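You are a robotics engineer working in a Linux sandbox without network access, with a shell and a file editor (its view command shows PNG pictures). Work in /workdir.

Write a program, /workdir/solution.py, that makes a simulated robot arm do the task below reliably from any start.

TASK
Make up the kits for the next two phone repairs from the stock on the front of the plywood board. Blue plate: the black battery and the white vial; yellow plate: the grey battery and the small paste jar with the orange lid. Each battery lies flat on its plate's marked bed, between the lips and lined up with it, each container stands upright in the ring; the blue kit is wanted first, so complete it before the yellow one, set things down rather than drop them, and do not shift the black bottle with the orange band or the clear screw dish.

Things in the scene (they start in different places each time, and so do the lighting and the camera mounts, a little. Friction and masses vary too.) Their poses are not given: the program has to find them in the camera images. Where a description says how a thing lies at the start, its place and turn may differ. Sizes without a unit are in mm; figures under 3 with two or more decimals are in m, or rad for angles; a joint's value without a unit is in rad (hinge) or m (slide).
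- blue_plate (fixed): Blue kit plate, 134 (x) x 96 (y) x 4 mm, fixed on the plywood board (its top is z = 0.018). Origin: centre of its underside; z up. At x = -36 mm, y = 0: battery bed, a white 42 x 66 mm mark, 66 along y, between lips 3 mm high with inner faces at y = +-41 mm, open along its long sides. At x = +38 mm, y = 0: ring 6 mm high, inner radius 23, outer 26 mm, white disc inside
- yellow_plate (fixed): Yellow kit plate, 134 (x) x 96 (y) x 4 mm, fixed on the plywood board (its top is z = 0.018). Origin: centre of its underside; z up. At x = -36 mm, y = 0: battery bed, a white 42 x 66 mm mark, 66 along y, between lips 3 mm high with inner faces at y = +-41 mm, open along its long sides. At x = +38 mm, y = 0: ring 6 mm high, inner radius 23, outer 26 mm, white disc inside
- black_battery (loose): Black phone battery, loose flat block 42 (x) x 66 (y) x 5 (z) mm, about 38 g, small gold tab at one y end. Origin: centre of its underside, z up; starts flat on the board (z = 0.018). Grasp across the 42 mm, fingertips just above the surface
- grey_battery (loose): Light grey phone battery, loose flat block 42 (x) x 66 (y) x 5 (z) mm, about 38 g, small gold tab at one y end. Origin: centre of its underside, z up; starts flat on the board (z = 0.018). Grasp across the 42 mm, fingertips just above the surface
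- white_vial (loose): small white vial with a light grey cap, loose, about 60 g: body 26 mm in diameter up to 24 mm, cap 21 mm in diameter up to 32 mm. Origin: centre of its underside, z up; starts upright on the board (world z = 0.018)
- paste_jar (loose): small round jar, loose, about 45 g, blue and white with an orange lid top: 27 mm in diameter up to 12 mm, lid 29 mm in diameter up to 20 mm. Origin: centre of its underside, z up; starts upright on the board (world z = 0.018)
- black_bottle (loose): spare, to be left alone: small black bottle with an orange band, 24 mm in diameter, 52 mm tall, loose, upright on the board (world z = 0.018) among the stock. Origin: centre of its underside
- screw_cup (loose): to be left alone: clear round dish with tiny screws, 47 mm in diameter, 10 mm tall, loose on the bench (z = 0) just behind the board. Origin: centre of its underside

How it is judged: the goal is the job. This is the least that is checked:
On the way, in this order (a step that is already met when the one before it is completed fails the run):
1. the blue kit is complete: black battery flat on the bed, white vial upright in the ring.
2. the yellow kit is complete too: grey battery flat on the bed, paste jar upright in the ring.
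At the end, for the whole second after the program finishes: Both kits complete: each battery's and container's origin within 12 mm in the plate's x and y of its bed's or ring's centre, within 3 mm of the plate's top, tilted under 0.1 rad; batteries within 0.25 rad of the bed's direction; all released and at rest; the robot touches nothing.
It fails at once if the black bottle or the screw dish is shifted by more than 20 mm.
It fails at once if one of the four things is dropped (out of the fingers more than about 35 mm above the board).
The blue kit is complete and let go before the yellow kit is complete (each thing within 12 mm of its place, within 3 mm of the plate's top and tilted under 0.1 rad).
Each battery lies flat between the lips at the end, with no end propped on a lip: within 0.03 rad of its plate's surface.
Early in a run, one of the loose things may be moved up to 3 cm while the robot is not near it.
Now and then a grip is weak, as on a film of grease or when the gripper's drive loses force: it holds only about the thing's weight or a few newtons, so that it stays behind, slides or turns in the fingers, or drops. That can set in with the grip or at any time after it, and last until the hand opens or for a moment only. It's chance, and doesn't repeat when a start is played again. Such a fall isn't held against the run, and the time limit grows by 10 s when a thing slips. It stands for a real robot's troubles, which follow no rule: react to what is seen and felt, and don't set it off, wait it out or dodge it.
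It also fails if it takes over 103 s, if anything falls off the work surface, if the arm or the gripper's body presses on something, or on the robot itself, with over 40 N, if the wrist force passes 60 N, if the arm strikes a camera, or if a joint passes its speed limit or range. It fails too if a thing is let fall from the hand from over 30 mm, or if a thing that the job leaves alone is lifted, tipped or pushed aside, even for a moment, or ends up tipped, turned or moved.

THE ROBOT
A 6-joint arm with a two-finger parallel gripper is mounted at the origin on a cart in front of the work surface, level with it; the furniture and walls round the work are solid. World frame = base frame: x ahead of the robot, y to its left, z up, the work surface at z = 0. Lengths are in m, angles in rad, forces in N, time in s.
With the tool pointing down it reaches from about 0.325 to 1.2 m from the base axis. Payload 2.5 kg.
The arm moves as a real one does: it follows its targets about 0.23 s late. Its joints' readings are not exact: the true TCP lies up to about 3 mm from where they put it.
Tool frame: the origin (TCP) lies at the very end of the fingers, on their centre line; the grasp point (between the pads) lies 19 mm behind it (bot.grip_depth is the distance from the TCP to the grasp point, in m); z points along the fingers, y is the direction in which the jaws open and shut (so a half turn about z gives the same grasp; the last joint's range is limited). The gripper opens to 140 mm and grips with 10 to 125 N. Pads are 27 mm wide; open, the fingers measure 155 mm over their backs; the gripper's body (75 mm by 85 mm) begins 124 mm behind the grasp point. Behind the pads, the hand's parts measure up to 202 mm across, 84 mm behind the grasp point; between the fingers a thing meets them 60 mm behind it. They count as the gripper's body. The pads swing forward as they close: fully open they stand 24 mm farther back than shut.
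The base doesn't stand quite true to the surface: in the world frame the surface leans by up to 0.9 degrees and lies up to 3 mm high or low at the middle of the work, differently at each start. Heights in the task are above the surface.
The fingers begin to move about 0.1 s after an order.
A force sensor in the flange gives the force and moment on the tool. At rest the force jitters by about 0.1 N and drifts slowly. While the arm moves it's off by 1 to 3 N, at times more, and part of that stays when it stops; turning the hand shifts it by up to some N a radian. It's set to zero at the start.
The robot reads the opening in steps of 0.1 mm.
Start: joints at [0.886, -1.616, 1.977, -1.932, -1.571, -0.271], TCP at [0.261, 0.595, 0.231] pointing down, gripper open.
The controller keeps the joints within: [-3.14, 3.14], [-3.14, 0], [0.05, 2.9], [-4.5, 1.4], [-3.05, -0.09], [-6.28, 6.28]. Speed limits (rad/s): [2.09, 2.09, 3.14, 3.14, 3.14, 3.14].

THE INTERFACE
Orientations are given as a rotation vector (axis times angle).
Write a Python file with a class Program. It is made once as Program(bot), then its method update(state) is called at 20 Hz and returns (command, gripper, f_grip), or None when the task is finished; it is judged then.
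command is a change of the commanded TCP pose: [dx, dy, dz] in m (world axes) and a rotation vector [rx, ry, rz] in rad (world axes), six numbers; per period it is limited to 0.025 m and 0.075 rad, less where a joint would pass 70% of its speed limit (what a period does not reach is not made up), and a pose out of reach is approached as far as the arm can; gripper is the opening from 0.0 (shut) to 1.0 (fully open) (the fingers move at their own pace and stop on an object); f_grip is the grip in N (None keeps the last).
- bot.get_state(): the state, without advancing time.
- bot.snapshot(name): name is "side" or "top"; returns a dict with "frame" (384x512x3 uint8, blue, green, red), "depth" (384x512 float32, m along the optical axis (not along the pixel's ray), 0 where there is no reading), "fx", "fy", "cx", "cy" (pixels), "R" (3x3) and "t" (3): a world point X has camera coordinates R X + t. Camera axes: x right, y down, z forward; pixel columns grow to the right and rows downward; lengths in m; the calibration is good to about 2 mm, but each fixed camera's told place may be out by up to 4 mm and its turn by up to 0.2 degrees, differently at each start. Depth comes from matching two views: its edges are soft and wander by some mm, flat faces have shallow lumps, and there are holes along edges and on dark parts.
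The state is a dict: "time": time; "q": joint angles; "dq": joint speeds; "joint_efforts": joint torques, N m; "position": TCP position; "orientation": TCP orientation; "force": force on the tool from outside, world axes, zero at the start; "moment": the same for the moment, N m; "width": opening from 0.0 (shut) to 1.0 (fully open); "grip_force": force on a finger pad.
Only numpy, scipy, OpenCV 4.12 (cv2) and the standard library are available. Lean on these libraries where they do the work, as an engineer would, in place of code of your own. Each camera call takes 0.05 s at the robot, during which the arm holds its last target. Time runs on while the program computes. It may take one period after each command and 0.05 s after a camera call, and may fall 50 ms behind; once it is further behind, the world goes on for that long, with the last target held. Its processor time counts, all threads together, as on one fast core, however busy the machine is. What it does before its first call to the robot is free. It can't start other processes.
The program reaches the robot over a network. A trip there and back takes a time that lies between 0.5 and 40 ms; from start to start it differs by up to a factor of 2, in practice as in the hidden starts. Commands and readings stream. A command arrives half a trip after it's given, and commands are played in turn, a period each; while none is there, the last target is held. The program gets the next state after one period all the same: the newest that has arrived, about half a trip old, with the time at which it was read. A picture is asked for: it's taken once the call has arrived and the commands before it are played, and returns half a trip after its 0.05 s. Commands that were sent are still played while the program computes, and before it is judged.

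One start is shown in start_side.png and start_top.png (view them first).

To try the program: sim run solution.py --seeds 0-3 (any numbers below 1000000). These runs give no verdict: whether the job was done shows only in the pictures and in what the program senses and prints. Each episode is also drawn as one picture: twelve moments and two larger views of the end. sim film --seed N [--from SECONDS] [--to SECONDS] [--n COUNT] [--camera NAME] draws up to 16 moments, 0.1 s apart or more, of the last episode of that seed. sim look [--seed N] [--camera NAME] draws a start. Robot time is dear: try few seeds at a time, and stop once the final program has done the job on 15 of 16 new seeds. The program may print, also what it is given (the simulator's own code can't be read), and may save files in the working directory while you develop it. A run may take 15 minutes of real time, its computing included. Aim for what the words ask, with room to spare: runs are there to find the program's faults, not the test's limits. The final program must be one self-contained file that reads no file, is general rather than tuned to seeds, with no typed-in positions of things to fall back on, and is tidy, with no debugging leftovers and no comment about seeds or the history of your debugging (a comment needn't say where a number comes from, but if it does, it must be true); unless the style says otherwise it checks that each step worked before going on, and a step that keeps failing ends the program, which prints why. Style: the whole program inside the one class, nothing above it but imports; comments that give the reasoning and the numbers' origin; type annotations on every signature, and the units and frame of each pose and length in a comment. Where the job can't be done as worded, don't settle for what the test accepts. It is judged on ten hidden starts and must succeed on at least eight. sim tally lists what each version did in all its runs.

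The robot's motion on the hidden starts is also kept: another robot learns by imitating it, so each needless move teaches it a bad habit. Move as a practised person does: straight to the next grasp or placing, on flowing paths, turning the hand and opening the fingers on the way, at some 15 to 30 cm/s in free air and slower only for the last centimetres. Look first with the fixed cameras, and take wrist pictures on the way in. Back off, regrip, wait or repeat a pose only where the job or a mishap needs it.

View /workdir/start_side.png

View /workdir/start_top.png

```bash
cd /workdir; ls -la; sim --help; sim run --help; sim look --help; sim film --help; nproc; python3 -c "import cv2,scipy,numpy;print(cv2.__version__,scipy.__version__,numpy.__version__)"
```

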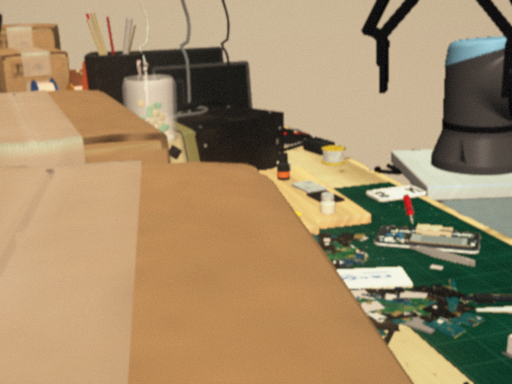

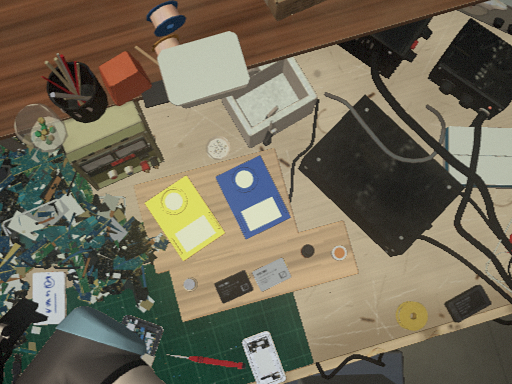

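```text
total 680
drwxr-xr-x  3 agent agent   4096 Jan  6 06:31 .
drwxr-xr-x 23 root  root    4096 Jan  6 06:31 ..
drwxr-xr-x  2 agent agent   4096 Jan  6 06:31 pics
-rw-r--r--  1 agent agent 317164 Jan  1  1970 start_side.png
-rw-r--r--  1 agent agent 362093 Jan  1  1970 start_top.png
usage: sim [-h] {run,look,film,tally} ...

positional arguments:
  {run,look,film,tally}

options:
  -h, --help            show this help message and exit
usage: sim run [-h] [--seeds SEEDS] [--film] program

positional arguments:
  program

options:
  -h, --help     show this help message and exit
  --seeds SEEDS
  --film
usage: sim look [-h] [--seed SEED] [--camera CAMERA]

options:
  -h, --help       show this help message and exit
  --seed SEED
  --camera CAMERA
usage: sim film [-h] [--seed SEED] [--from START] [--to STOP] [--n N]
                [--camera CAMERA]

options:
  -h, --help       show this help message and exit
  --seed SEED
  --from START
  --to STOP
  --n N
  --camera CAMERA
4
4.12.0 1.16.1 2.3.5
```

```bash
cd /workdir; mkdir -p dev; cat > dev/cap.py <<'E'
import numpy as np, pickle, time, os
class Program:
    def __init__(s,bot):
        s.bot=bot
        st=bot.get_state(); print(st, bot.grip_depth, [a for a in dir(bot) if not a.startswith('_')])
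        d={'top':[bot.snapshot('top') for _ in range(3)],'side':[bot.snapshot('side')],'st':st}
        print(bot.get_state()['time'])
        for n in ('top','side'):
            c=d[n][0]; print(n,{k:v for k,v in c.items() if k not in('frame','depth')}, -c['R'].T@c['t'])
        n=len([f for f in os.listdir('/workdir/dev') if f.startswith('cap_')])
        pickle.dump(d,open('/workdir/dev/cap_%d_%d.pkl'%(n,int(abs(d['top'][0]['t'][0])*1e6)),'wb'))
    def update(s,st): return None
E
sim run dev/cap.py --seeds 0-5; ls dev pics; sim tally
```

```text
seed 0: ran (1.51 s)
  peaks (forces smoothed over 0.04 s; joint_speed as a share of its limit): {'wrist_N': 0.04, 'joint_speed': 0.0}
  printed:
    {'time': 0.0, 'q': array([ 0.88598658, -1.61630729,  1.9774255 , -1.93189503, -1.57079989,
           -0.27103489]), 'dq': array([ 1.06641002e-03, -6.06031250e-04, -2.16498631e-03, -3.57364513e-04,
           -1.84221192e-03, -1.77903282e-06]), 'joint_efforts': array([-1.18266427e-02, -4.10235426e+01, -4.45228968e+01, -4.26124281e+00,
           -1.66445012e-02,  6.49183245e-03]), 'position': array([0.26136691, 0.59513425, 0.2312009 ]), 'orientation': array([ 2.63037823e+00,  1.71774746e+00, -2.75057327e-05]), 'force': array([0., 0., 0.]), 'moment': array([-7.65244526e-05, -1.07672350e-03,  6.51321240e-04]), 'grip_force': 0.0, 'width': 1.0003285714285715} 0.0188 ['Unreachable', 'get_state', 'grip_depth', 'snapshot']
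    0.2083
    top {'fx': 719.0434044581054, 'fy': 719.0434044581054, 'cx': 262.1092974218341, 'cy': 207.60384975003956, 'R': array([[ 0.00409736, -0.99997056, -0.00648747],
           [-0.99657521, -0.00354747, -0.08261513],
           [ 0.08258969,  0.00680376, -0.99656041]]), 't': array([0.23610793, 0.50438522, 1.31919081])} [0.39273883 0.22891481 1.35785494]
    side {'fx': 716.4476939217124, 'fy': 716.4476939217124, 'cx': 253.51080673240799, 'cy': 177.97316249456247, 'R': array([[-0.99982123,  0.0126689 , -0.01403573],
           [ 0.01680716,  0.25543669, -0.96667969],
           [-0.00866153, -0.96674278, -0.25560395]]), 't': array([ 0.48226396, -0.01369236,  1.55353744])} [0.49586388 1.49925887 0.39062311]
seed 1: ran (1.51 s)
  peaks (forces smoothed over 0.04 s; joint_speed as a share of its limit): {'wrist_N': 0.04, 'joint_speed': 0.0}
  printed:
    {'time': 0.0, 'q': array([ 0.88600282, -1.61629244,  1.97740297, -1.93191101, -1.57079534,
           -0.27099193]), 'dq': array([-2.58264831e-04,  5.38976578e-04, -2.17054472e-03,  4.13306145e-05,
            2.16690471e-03,  1.16630459e-03]), 'joint_efforts': array([-6.56191598e-01, -3.98616445e+01, -4.47741054e+01, -4.29292653e+00,
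           -7.32356974e-03,  1.51588985e-02]), 'position': array([0.2613681 , 0.59515438, 0.23120826]), 'orientation': array([-2.63040713e+00, -1.71771620e+00, -5.75794283e-06]), 'force': array([0., 0., 0.]), 'moment': array([0.01247984, 0.00831941, 0.00470254]), 'grip_force': 0.0, 'width': 1.0003285714285715} 0.0188 ['Unreachable', 'get_state', 'grip_depth', 'snapshot']
    0.2083
    top {'fx': 719.0434044581054, 'fy': 719.0434044581054, 'cx': 262.1092974218341, 'cy': 207.60384975003956, 'R': array([[-0.01927033, -0.99978345,  0.00785495],
           [-0.99876906,  0.01889043, -0.04586419],
           [ 0.04570588, -0.0087291 , -0.9989168 ]]), 't': array([0.22716669, 0.46864648, 1.33485634])} [0.4114364  0.22991665 1.35312013]
    side {'fx': 716.4476939217124, 'fy': 716.4476939217124, 'cx': 253.51080673240799, 'cy': 177.97316249456247, 'R': array([[-0.99961227,  0.02757337,  0.00387561],
           [ 0.00365998,  0.26809446, -0.96338568],
           [-0.02760282, -0.96299796, -0.26809143]]), 't': array([ 0.4749298, -0.02204  ,  1.5734103])} [0.51825688 1.5080043  0.39874414]
seed 2: ran (1.51 s)
  peaks (forces smoothed over 0.04 s; joint_speed as a share of its limit): {'wrist_N': 0.03, 'joint_speed': 0.0}
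  printed:
    {'time': 0.0, 'q': array([ 0.88602467, -1.61629175,  1.9774133 , -1.93189659, -1.57081308,
           -0.27097892]), 'dq': array([-0.00057238, -0.00088159,  0.00139071,  0.00080903,  0.00139362,
           -0.00141962]), 'joint_efforts': array([ 1.42759374e-01, -4.13322377e+01, -4.44618361e+01, -4.25323117e+00,
           -1.29431558e-02, -1.17791782e-02]), 'position': array([0.26135311, 0.59514755, 0.23119934]), 'orientation': array([ 2.63038262e+00,  1.71771676e+00, -2.38990269e-05]), 'force': array([0., 0., 0.]), 'moment': array([-0.00019158,  0.00181305,  0.00136721]), 'grip_force': 0.0, 'width': 1.0003285714285715} 0.0188 ['Unreachable', 'get_state', 'grip_depth', 'snapshot']
    0.2083
    top {'fx': 719.0434044581054, 'fy': 719.0434044581054, 'cx': 262.1092974218341, 'cy': 207.60384975003956, 'R': array([[-0.02904262, -0.99946382, -0.01511949],
           [-0.9962369 ,  0.03017795, -0.08124859],
           [ 0.0816613 ,  0.01270292, -0.99657918]]), 't': array([0.23951925, 0.47977579, 1.33980003])} [0.3755168  0.20789281 1.37781934]
    side {'fx': 716.4476939217124, 'fy': 716.4476939217124, 'cx': 253.51080673240799, 'cy': 177.97316249456247, 'R': array([[-0.99955586,  0.01654818, -0.02478388],
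           [ 0.02833791,  0.27044199, -0.96231912],
           [-0.00922203, -0.96259404, -0.27079082]]), 't': array([ 0.50185967, -0.02719079,  1.55638543])} [0.51676033 1.497216   0.4077267 ]
seed 3: ran (1.51 s)
  peaks (forces smoothed over 0.04 s; joint_speed as a share of its limit): {'wrist_N': 0.03, 'joint_speed': 0.0}
  printed:
    {'time': 0.0, 'q': array([ 0.88600899, -1.61629476,  1.97739714, -1.93189829, -1.57077367,
           -0.27100046]), 'dq': array([-0.00099069,  0.00110293,  0.00013709,  0.00139795, -0.00038719,
           -0.00129045]), 'joint_efforts': array([ 7.74092656e-01, -4.15952424e+01, -4.44081466e+01, -4.22760573e+00,
            2.63016794e-02, -2.39782713e-03]), 'position': array([0.26135748, 0.59515983, 0.23121199]), 'orientation': array([-2.63037838e+00, -1.71772500e+00,  1.14089567e-05]), 'force': array([0., 0., 0.]), 'moment': array([-0.00982468,  0.00153882,  0.0074896 ]), 'grip_force': 0.0, 'width': 1.0003285714285715} 0.0188 ['Unreachable', 'get_state', 'grip_depth', 'snapshot']
    0.2083
    top {'fx': 719.0434044581054, 'fy': 719.0434044581054, 'cx': 262.1092974218341, 'cy': 207.60384975003956, 'R': array([[-0.01247996, -0.99988196, -0.0089621 ],
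           [-0.9966549 ,  0.01316263, -0.0806583 ],
           [ 0.08076674,  0.00792551, -0.99670152]]), 't': array([0.23268511, 0.48062788, 1.33369767])} [0.37420562 0.21576108 1.37015047]
    side {'fx': 716.4476939217124, 'fy': 716.4476939217124, 'cx': 253.51080673240799, 'cy': 177.97316249456247, 'R': array([[-0.99991374, -0.00634043,  0.01150248],
           [-0.01279325,  0.27191139, -0.96223725],
           [ 0.00297335, -0.96230141, -0.27196905]]), 't': array([ 0.49449266, -0.02103101,  1.54576713])} [0.48958485 1.49634776 0.3944761 ]
seed 4: ran (1.52 s)
  peaks (forces smoothed over 0.04 s; joint_speed as a share of its limit): {'wrist_N': 0.02, 'joint_speed': 0.0}
  printed:
    {'time': 0.0, 'q': array([ 0.88600662, -1.61629174,  1.9774088 , -1.93188522, -1.57079196,
           -0.27100172]), 'dq': array([-0.00018021,  0.00054268, -0.00068283, -0.00087172, -0.00082035,
            0.00050068]), 'joint_efforts': array([-4.71321024e-01, -3.99605245e+01, -4.47733971e+01, -4.28769130e+00,
           -2.90807107e-02, -8.92928201e-03]), 'position': array([0.26135697, 0.59514643, 0.23120091]), 'orientation': array([ 2.63039364e+00,  1.71773289e+00, -4.42379422e-05]), 'force': array([0., 0., 0.]), 'moment': array([ 0.00174282, -0.00325966,  0.0152536 ]), 'grip_force': 0.0, 'width': 1.0003285714285715} 0.0188 ['Unreachable', 'get_state', 'grip_depth', 'snapshot']
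    0.2167
    top {'fx': 719.0434044581054, 'fy': 719.0434044581054, 'cx': 262.1092974218341, 'cy': 207.60384975003956, 'R': array([[-0.03099964, -0.9994872 ,  0.00802183],
           [-0.99652578,  0.03028511, -0.07758344],
           [ 0.07730072, -0.01039902, -0.99695359]]), 't': array([0.23354279, 0.50457047, 1.32005741])} [0.40801583 0.23186935 1.35330885]
    side {'fx': 716.4476939217124, 'fy': 716.4476939217124, 'cx': 253.51080673240799, 'cy': 177.97316249456247, 'R': array([[-0.99936032, -0.00745767,  0.03497628],
           [-0.03572801,  0.25114721, -0.9672893 ],
           [-0.00157048, -0.96792017, -0.251253  ]]), 't': array([0.50382126, 0.02635259, 1.56373558])} [0.50689631 1.51071017 0.40076204]
seed 5: ran (1.51 s)
  peaks (forces smoothed over 0.04 s; joint_speed as a share of its limit): {'wrist_N': 0.03, 'joint_speed': 0.0}
  printed:
    {'time': 0.0, 'q': array([ 0.88601018, -1.61630892,  1.97740444, -1.93192311, -1.5707889 ,
           -0.27102203]), 'dq': array([ 4.36474247e-04,  2.23276594e-03, -1.04610788e-03, -1.82214260e-03,
            6.91158423e-04, -4.08543738e-05]), 'joint_efforts': array([-1.17712645e-02, -4.13821695e+01, -4.44787242e+01, -4.23890173e+00,
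           -4.11718568e-02,  7.61090275e-03]), 'position': array([0.26136364, 0.59515987, 0.23121907]), 'orientation': array([-2.63036294e+00, -1.71775762e+00, -4.32678487e-05]), 'force': array([0., 0., 0.]), 'moment': array([-0.01467992, -0.00516309, -0.0012524 ]), 'grip_force': 0.0, 'width': 1.0003285714285715} 0.0188 ['Unreachable', 'get_state', 'grip_depth', 'snapshot']
    0.2083
    top {'fx': 719.0434044581054, 'fy': 719.0434044581054, 'cx': 262.1092974218341, 'cy': 207.60384975003956, 'R': array([[-0.0189281 , -0.99976319, -0.01073715],
           [-0.99560634,  0.01983223, -0.09151338],
           [ 0.09170465,  0.0089578 , -0.99574596]]), 't': array([0.23218691, 0.48970453, 1.33788587])} [0.36925743 0.21043548 1.37950199]
    side {'fx': 716.4476939217124, 'fy': 716.4476939217124, 'cx': 253.51080673240799, 'cy': 177.97316249456247, 'R': array([[-0.99910532,  0.037795  , -0.01897621],
           [ 0.02865978,  0.27512525, -0.96098112],
           [-0.03109945, -0.9606652 , -0.2759623 ]]), 't': array([ 0.47712661, -0.04202949,  1.56134385])} [0.52646122 1.49345908 0.39953655]
6 run
dev:
cap.py
cap_0_227166.pkl
cap_1_232685.pkl
cap_2_236107.pkl
cap_3_239519.pkl
cap_4_233542.pkl
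cap_5_232186.pkl

pics:
version 1, dev/cap.py: 6 runs, on seeds 0-5; peak wrist force 0 N, highest fall 0 mm, largest shift of a thing to be left alone 0 mm
The program as it stands hasn't run.
```

```bash
cd /workdir; cat > dev/view.py <<'E'
import pickle,glob,cv2,numpy as np
fs=sorted(glob.glob('dev/cap_*.pkl'))
def ortho(c,z,x0=0.25,x1=0.75,y0=-0.05,y1=0.55,res=0.0008):
    xs=np.arange(x1,x0,-res); ys=np.arange(y1,y0,-res)
    X,Y=np.meshgrid(xs,ys,indexing='ij')
    P=np.stack([X,Y,np.full_like(X,z)],-1)@c['R'].T+c['t']
    u=(c['fx']*P[...,0]/P[...,2]+c['cx']).astype('f4'); v=(c['fy']*P[...,1]/P[...,2]+c['cy']).astype('f4')
    return u,v
def hmap(c):
    v,u=np.mgrid[:384,:512]; d=c['depth']
    P=np.stack([(u-c['cx'])/c['fx']*d,(v-c['cy'])/c['fy']*d,d],-1)
    W=(P-c['t'])@c['R']; W[d==0]=np.nan
    return W
if __name__=='__main__':
  ims=[];ds=[]
  for f in fs:
    c=pickle.load(open(f,'rb'))['top'][0]
    u,v=ortho(c,0.018)
    ims.append(cv2.remap(c['frame'],u,v,cv2.INTER_CUBIC))
    h=hmap(c)[...,2]
    hh=cv2.applyColorMap(np.clip((np.nan_to_num(h)+0.005)/0.07*255,0,255).astype('u1'),cv2.COLORMAP_TURBO); hh[np.isnan(h)]=0
    ds.append(cv2.remap(hh,u,v,cv2.INTER_NEAREST))
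  cv2.imwrite('dev/o.png',np.vstack([np.hstack(ims[:3]),np.hstack(ims[3:6])]))
  cv2.imwrite('dev/d.png',np.vstack([np.hstack(ds[:3]),np.hstack(ds[3:6])]))
  s=[pickle.load(open(f,'rb'))['side'][0]['frame'] for f in fs]
  cv2.imwrite('dev/s.png',np.vstack([np.hstack(s[:3]),np.hstack(s[3:6])]))
E
python3 dev/view.py
```

View /workdir/dev/o.png

View /workdir/dev/d.png

View /workdir/dev/s.png

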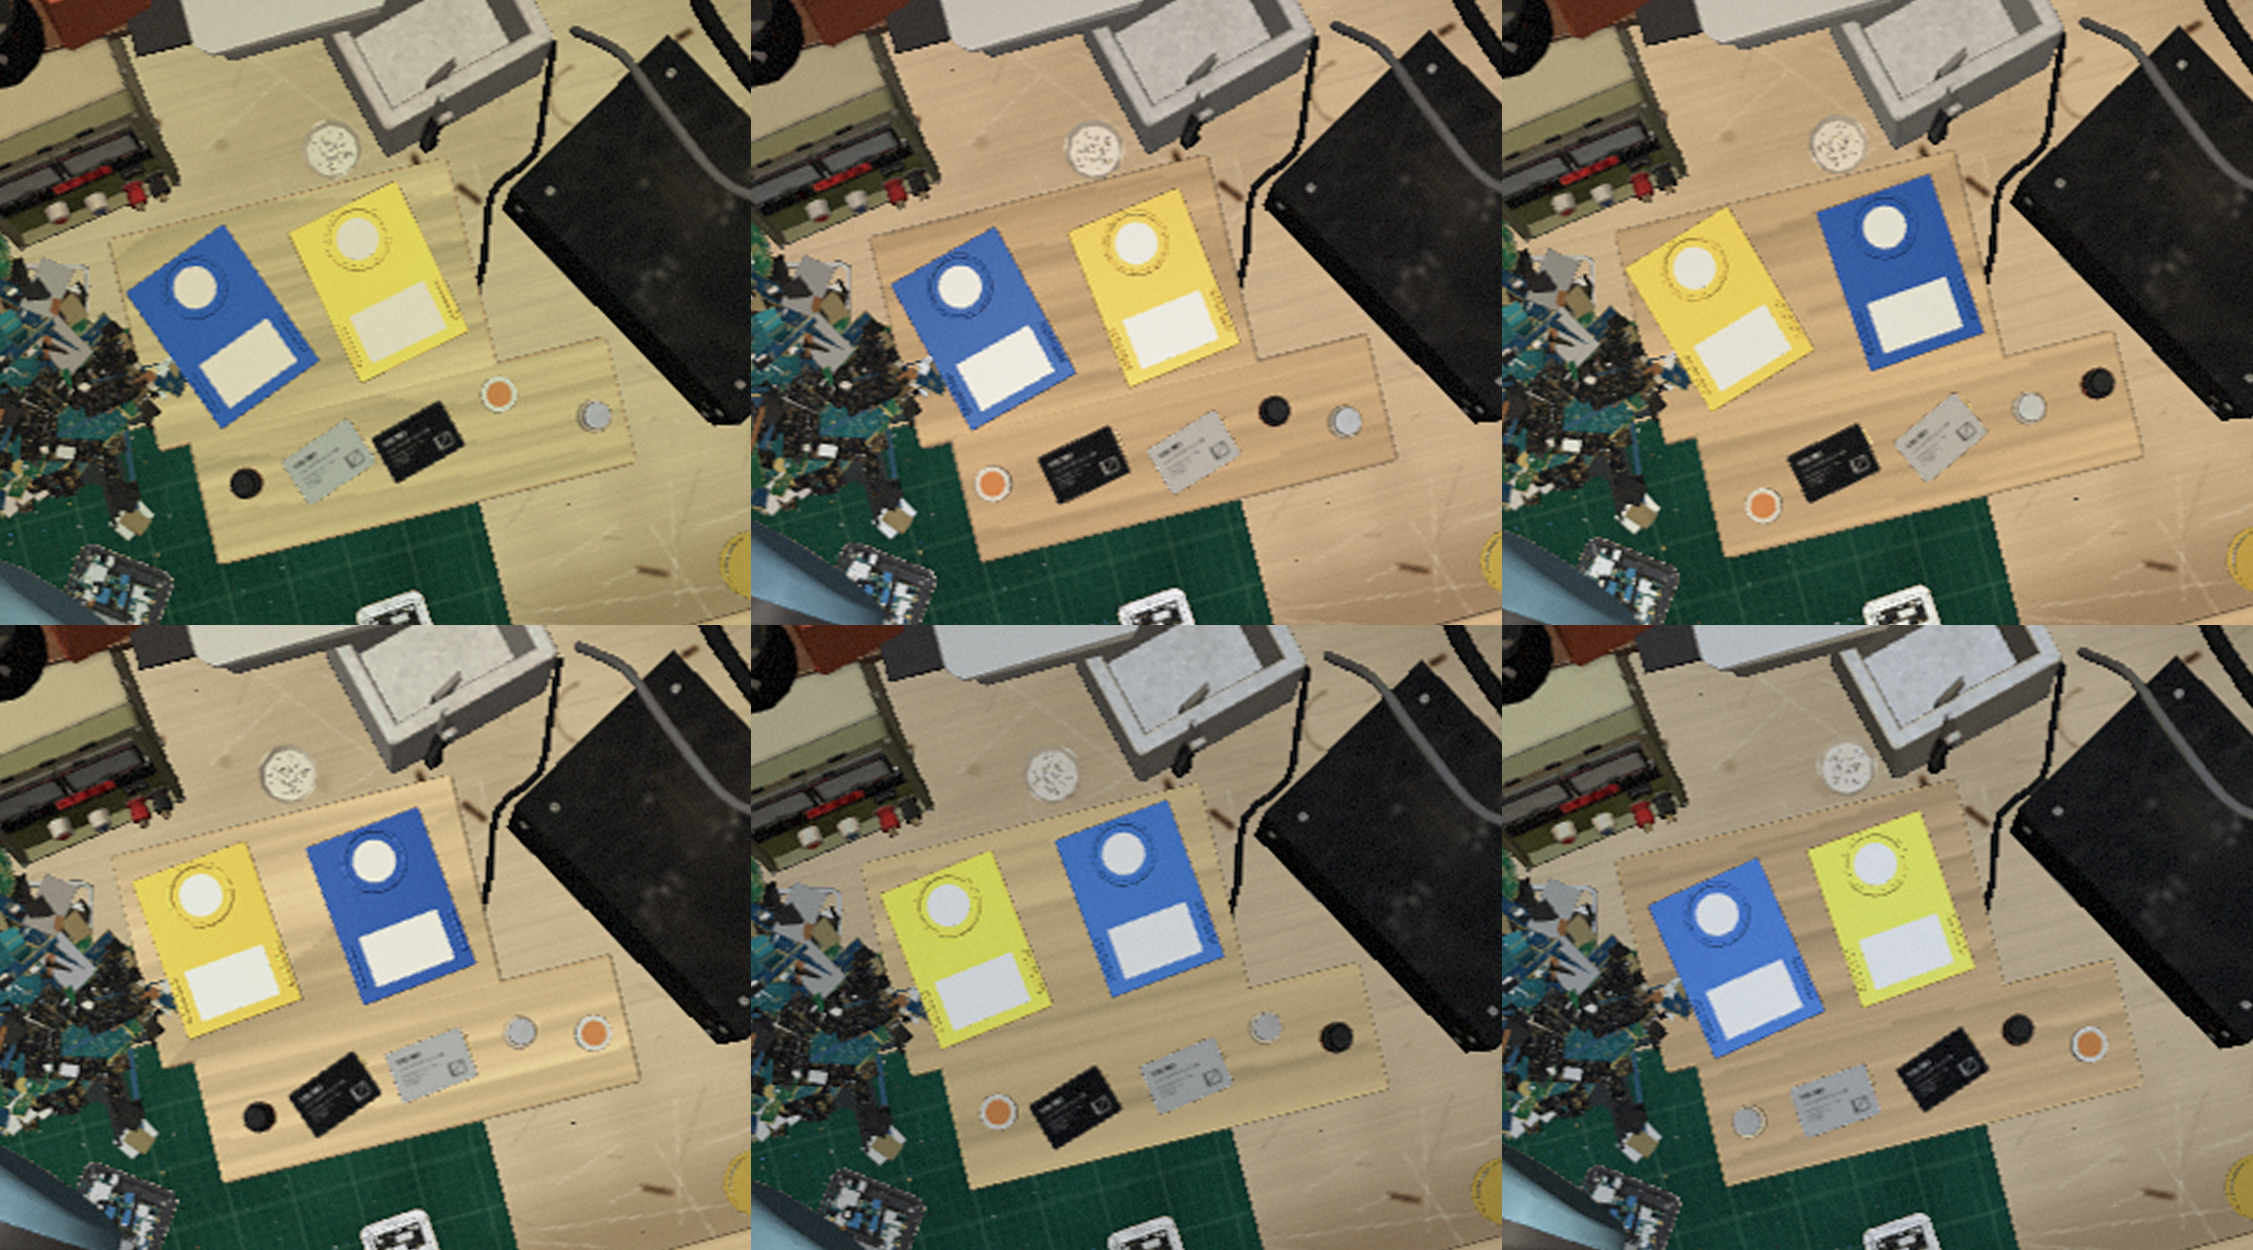

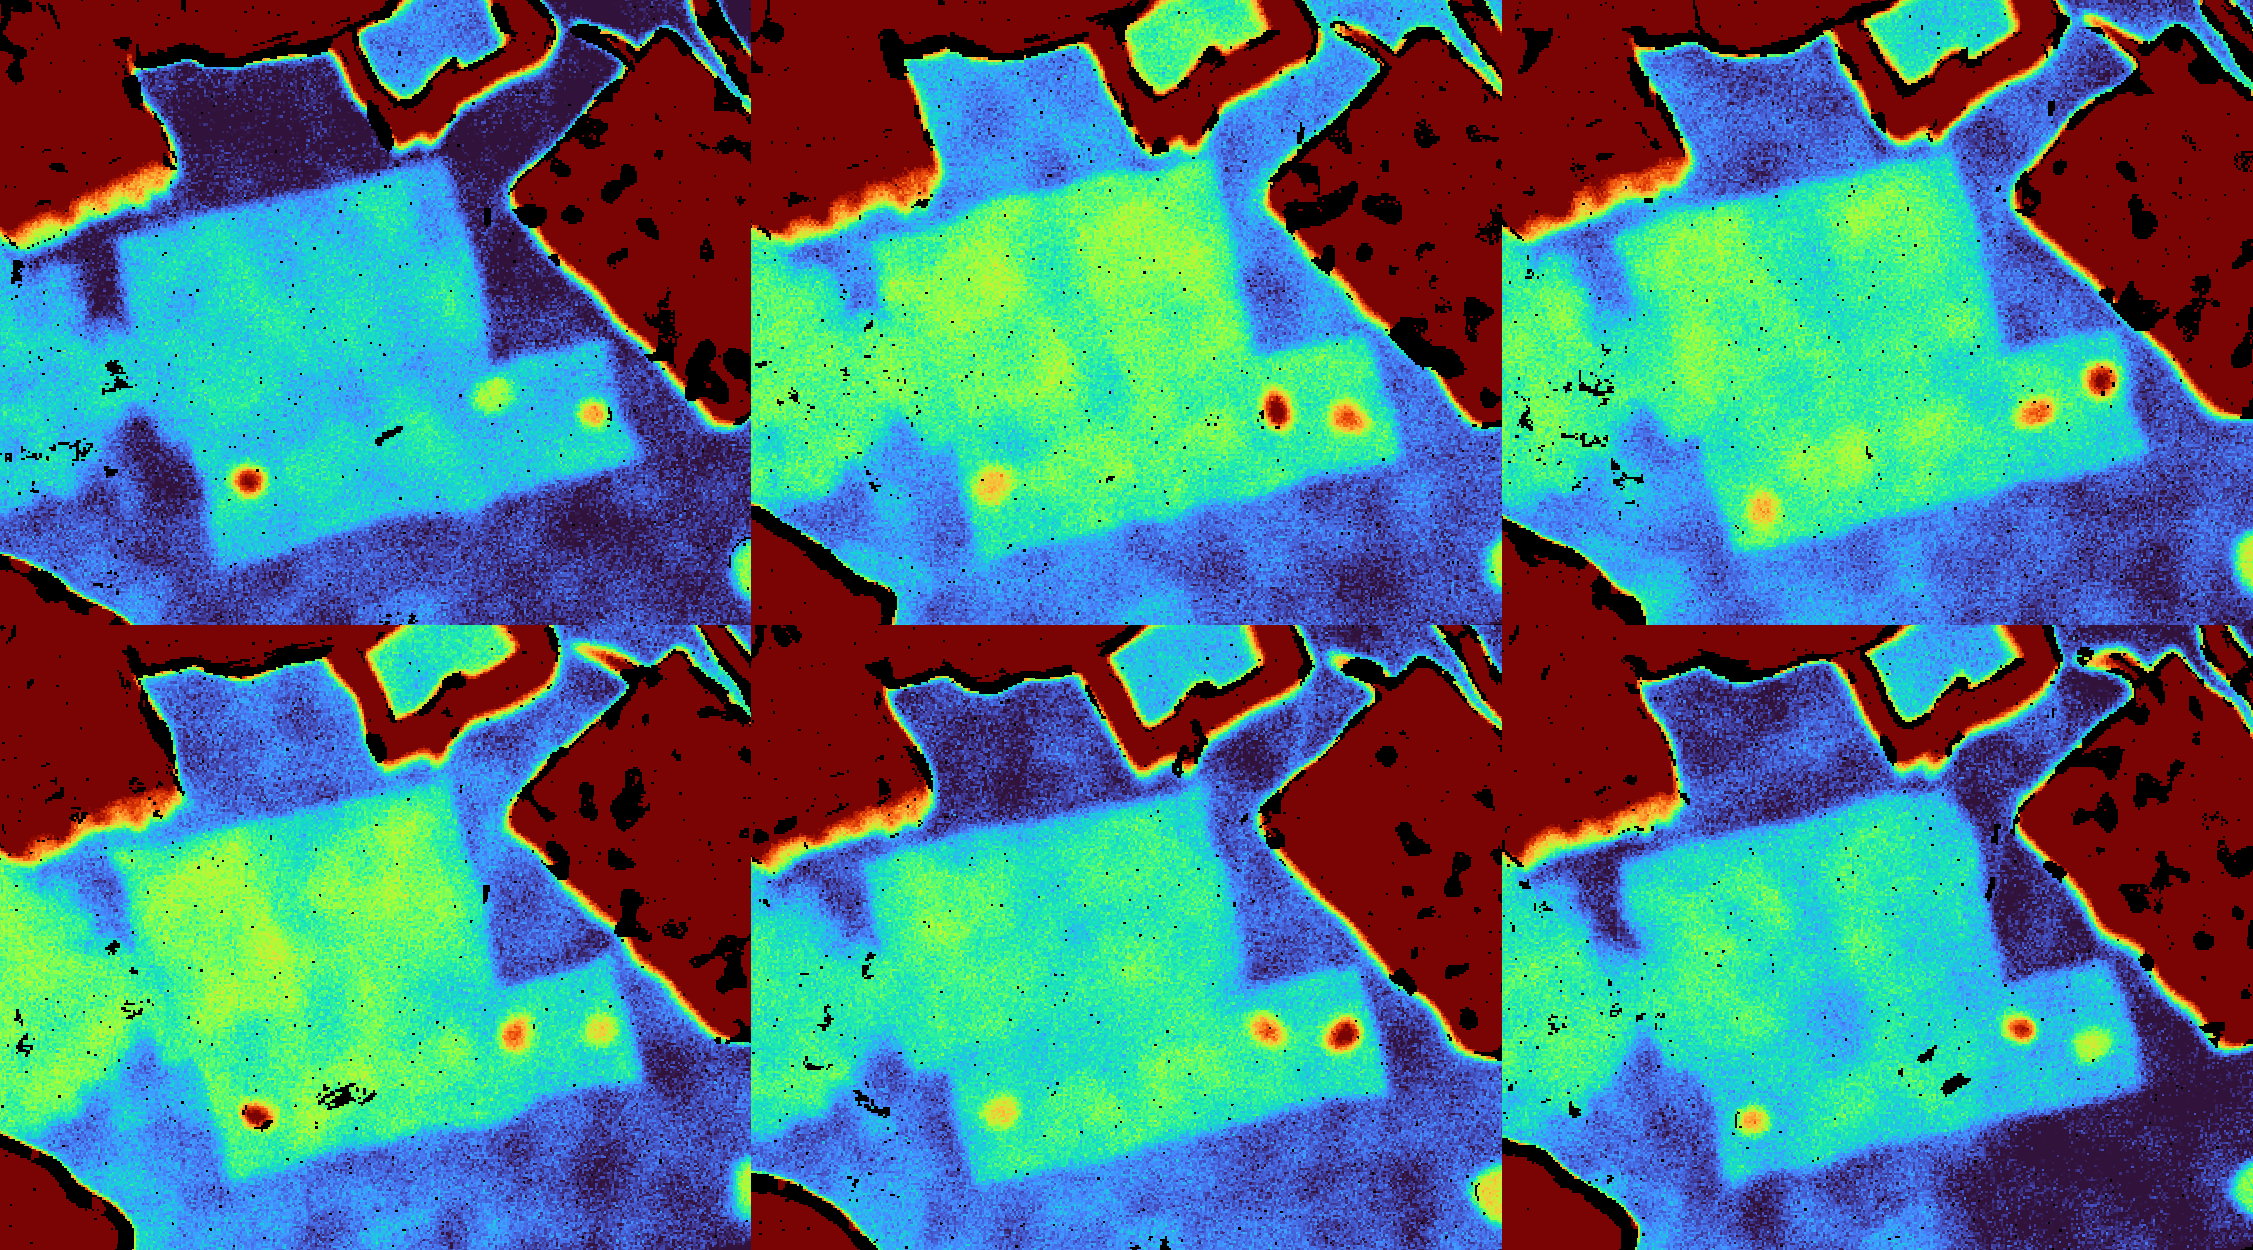

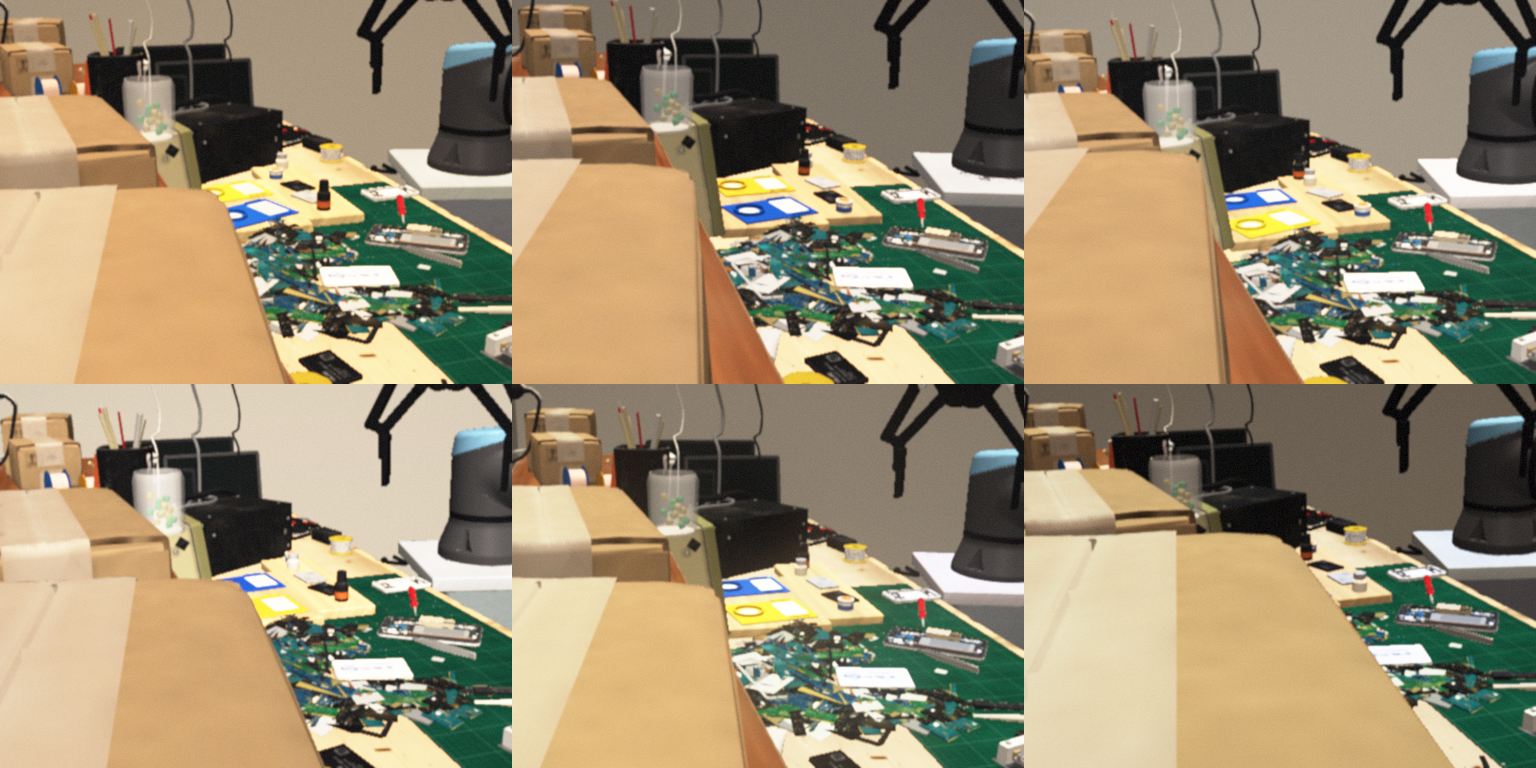

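```bash
cd /workdir; cat > dev/v2.py <<'E'
import sys; sys.path.insert(0,'dev')
from view import *
np.set_printoptions(linewidth=250,precision=4,suppress=True)
c=pickle.load(open(fs[1],'rb'))['top'][0]
W=hmap(c).reshape(-1,3); W=W[~np.isnan(W[:,0])]
xs=np.arange(0.8,0.2,-0.025); ys=np.arange(0.6,-0.15,-0.025)
print('     ',' '.join('%3d'%round(y*100) for y in ys))
for x in xs:
    r=[]
    for y in ys:
        m=(abs(W[:,0]-x)<.0125)&(abs(W[:,1]-y)<.0125)
        r.append('%3d'%(np.percentile(W[m,2],95)*1000) if m.sum()>3 else '  .')
    print('%.3f'%x,' '.join(r))
for f in fs:
    d=pickle.load(open(f,'rb'))
    for c in d['top'][:2]:
        W=hmap(c).reshape(-1,3); W=W[~np.isnan(W[:,0])]
        m=(abs(W[:,0]-.45)<.13)&(abs(W[:,1]-.25)<.15)&(abs(W[:,2]-.02)<.011)
        A=np.c_[W[m,:2]-[.45,.25],np.ones(m.sum())]
        print(f,np.linalg.lstsq(A,W[m,2],rcond=None)[0])
    a,b=d['top'][:2]; print('  frame noise',np.std(a['frame'].astype(float)-b['frame'])/1.41,'depth',np.median(abs(a['depth']-b['depth'])))
c=pickle.load(open(fs[0],'rb'))['top'][0]
cv2.imwrite('dev/z.png',cv2.resize(c['frame'][130:330,120:380],None,fx=6,fy=6,interpolation=cv2.INTER_NEAREST))
E
python3 dev/v2.py
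```

View /workdir/dev/z.png

```text
       60  57  55  52  50  47  45  42  40  37  35  32  30  27  25  22  20  17  15  12  10   7   5   2   0  -3  -5  -8 -10 -13
0.800 206 207 207 206 206 208 205 207 220 257 255 207 207 211 207 206 205 211 207 206 206 207 206 203 206 205 205 182  36  16
0.775 206 205 206 206 206 208 205 211 207 248 241 230 244 260 255 206 206 206 205 206 205 207 205 196 157 161 157  84  17 104
0.750 204 220 232 218 209 212 236 224 225 260 273 278 280 282 280 210 204 200 202 172  20  13  13  14 115 155  45  13  14 104
0.725 206 239 279 299 275 254 285 292 274 278 281 282 282 281 280 206 194  29 119 124  35  55  28  26 126  77  46  14  15  56
0.700 205 218 290 329 337 276 293 294 290 274 281 281 279 280 279 229  43  78 114 121  99  69  85 118 133 132  90  29  14  34
0.675 220 223 299 314 312 284 289 288 206 244 280 280 280 279 280  58 121 124 121 113  12  20 131 131 126 139 129  49  28  61
0.650 261 260 260 324 303 291 201 203 188  12 279 277 276  14 119 122 138 124  11  12  21 125 130 132 128 128 142 130  47  96
0.625 262 239 269 266 253 204 205 205 200  13  14  12  14  15  22 117 109  21  12  37 126 130 132 137 134 132 137 140 126  83
0.600 252 258 270 224 207 204 202 174  77  13  25  24  25  28  28  29  29  23  27 124 130 131 132 132 135 133 131 139 143 122
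0.575  31  43 175 205 203 172  59  48  23  28  31  28  28  31  34  33  30  26  28 132 132 131 132 129 130 135 135 135 144 144
0.550  30  30  30 118  39  13  24  25  28  33  32  27  27  33  32  32  32  29  14  53 128 128 132 130 131 129 129 130 128 126
0.525  29  31  27  27  24  17  26  31  30  32  35  30  25  30  31  32  32  30  16   9  86 127 132 130 131 130 131 129 127 128
0.500  31  30  29  29  28  21  24  29  31  32  31  29  27  29  30  29  28  31  23   9  13 105 130 131 129 130 131 130 129 122
0.475  30  31  28  29  28  27  28  29  29  31  28  29  31  27  29  30  29  30  26  23  26  23  54 129 126 126 129 131 127  27
0.450  28  32  28  28  28  29  31  29  27  29  28  31  34  25  28  29  28  27  28  30  27  27  24   9 125 130 133 130  60  21
0.425  24  25  29  30  28  27  28  28  26  28  28  29  30  25  26  29  26  29  55  70  29  52  30  12 123 128 127  32  23  26
0.400  20  24  27  25  27  29  24  19  24  24  23  24  28  29  28  28  30  30  26  45  26  50  30  18   8  35  17   8  11   9
0.375  24  19  27  25  28  26  16  13  13  32  41  28  29  29  30  28  27  26  25  25  22  22  21  11   7   6   7   7   8  10
0.350  26 364 367  26 123  15  17 625 634 619  41  26  27  27  26  25  25  22  22  19   6   6   4   9   9   5   7   9   8   8
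0.325  38 421 414  23  24  12 615 636 641 640 628  22  23  26  21  17  11   8  10   9   9   7   5   6   7   6  34  34   8  16
0.300 273 410 347 399 518 622 635 641 646 647 641  12  12  11  11   9   6   5   9  10   6   4   2   5   5   7  36  36  25   6
0.275   . 415 347   . 602 632 638 645 655 660 659 654  11  11  12  15  11   6   7   6   5   2   1   3   5   6  30  30  12   4
0.250   . 420   .   . 617 634 639 641 650 659 659 655 627  10  14  15  13   7   7   8   7   6   3   4   4   4   4   2   0 -26
0.225   .   .   .   .   .   .   .  32  11  11  16  16  17  15  14  12   9   6   7   9   9   6   5   3  -5 -22   .   .   .   .
0.200   .   .   .   .   .   .   .  27  12   9   7   6   8   9  12  15  12   9   7  16  20  -2 -29 -89 -89 -167   .   .   .   .
dev/cap_0_227166.pkl [-0.0014  0.0055  0.0156]
dev/cap_0_227166.pkl [-0.0015 -0.001   0.0156]
  frame noise 2.7307309344990482 depth 0.0032567978
dev/cap_1_232685.pkl [0.0185 0.009  0.0228]
dev/cap_1_232685.pkl [0.0168 0.0108 0.0227]
  frame noise 2.6896626841883338 depth 0.003280878
dev/cap_2_236107.pkl [0.006  0.0136 0.0212]
dev/cap_2_236107.pkl [0.012  0.0132 0.0206]
  frame noise 2.6670204907098602 depth 0.0032109022
dev/cap_3_239519.pkl [0.0144 0.021  0.0223]
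dev/cap_3_239519.pkl [0.0143 0.0187 0.0219]
  frame noise 2.6733546844553766 depth 0.003328383
dev/cap_4_233542.pkl [0.0001 0.004  0.0198]
dev/cap_4_233542.pkl [0.0009 0.005  0.0197]
  frame noise 2.816035345909996 depth 0.00321424
dev/cap_5_232186.pkl [0.0097 0.0147 0.0172]
dev/cap_5_232186.pkl [0.0134 0.0125 0.0172]
  frame noise 2.756091066128428 depth 0.0033334494
```

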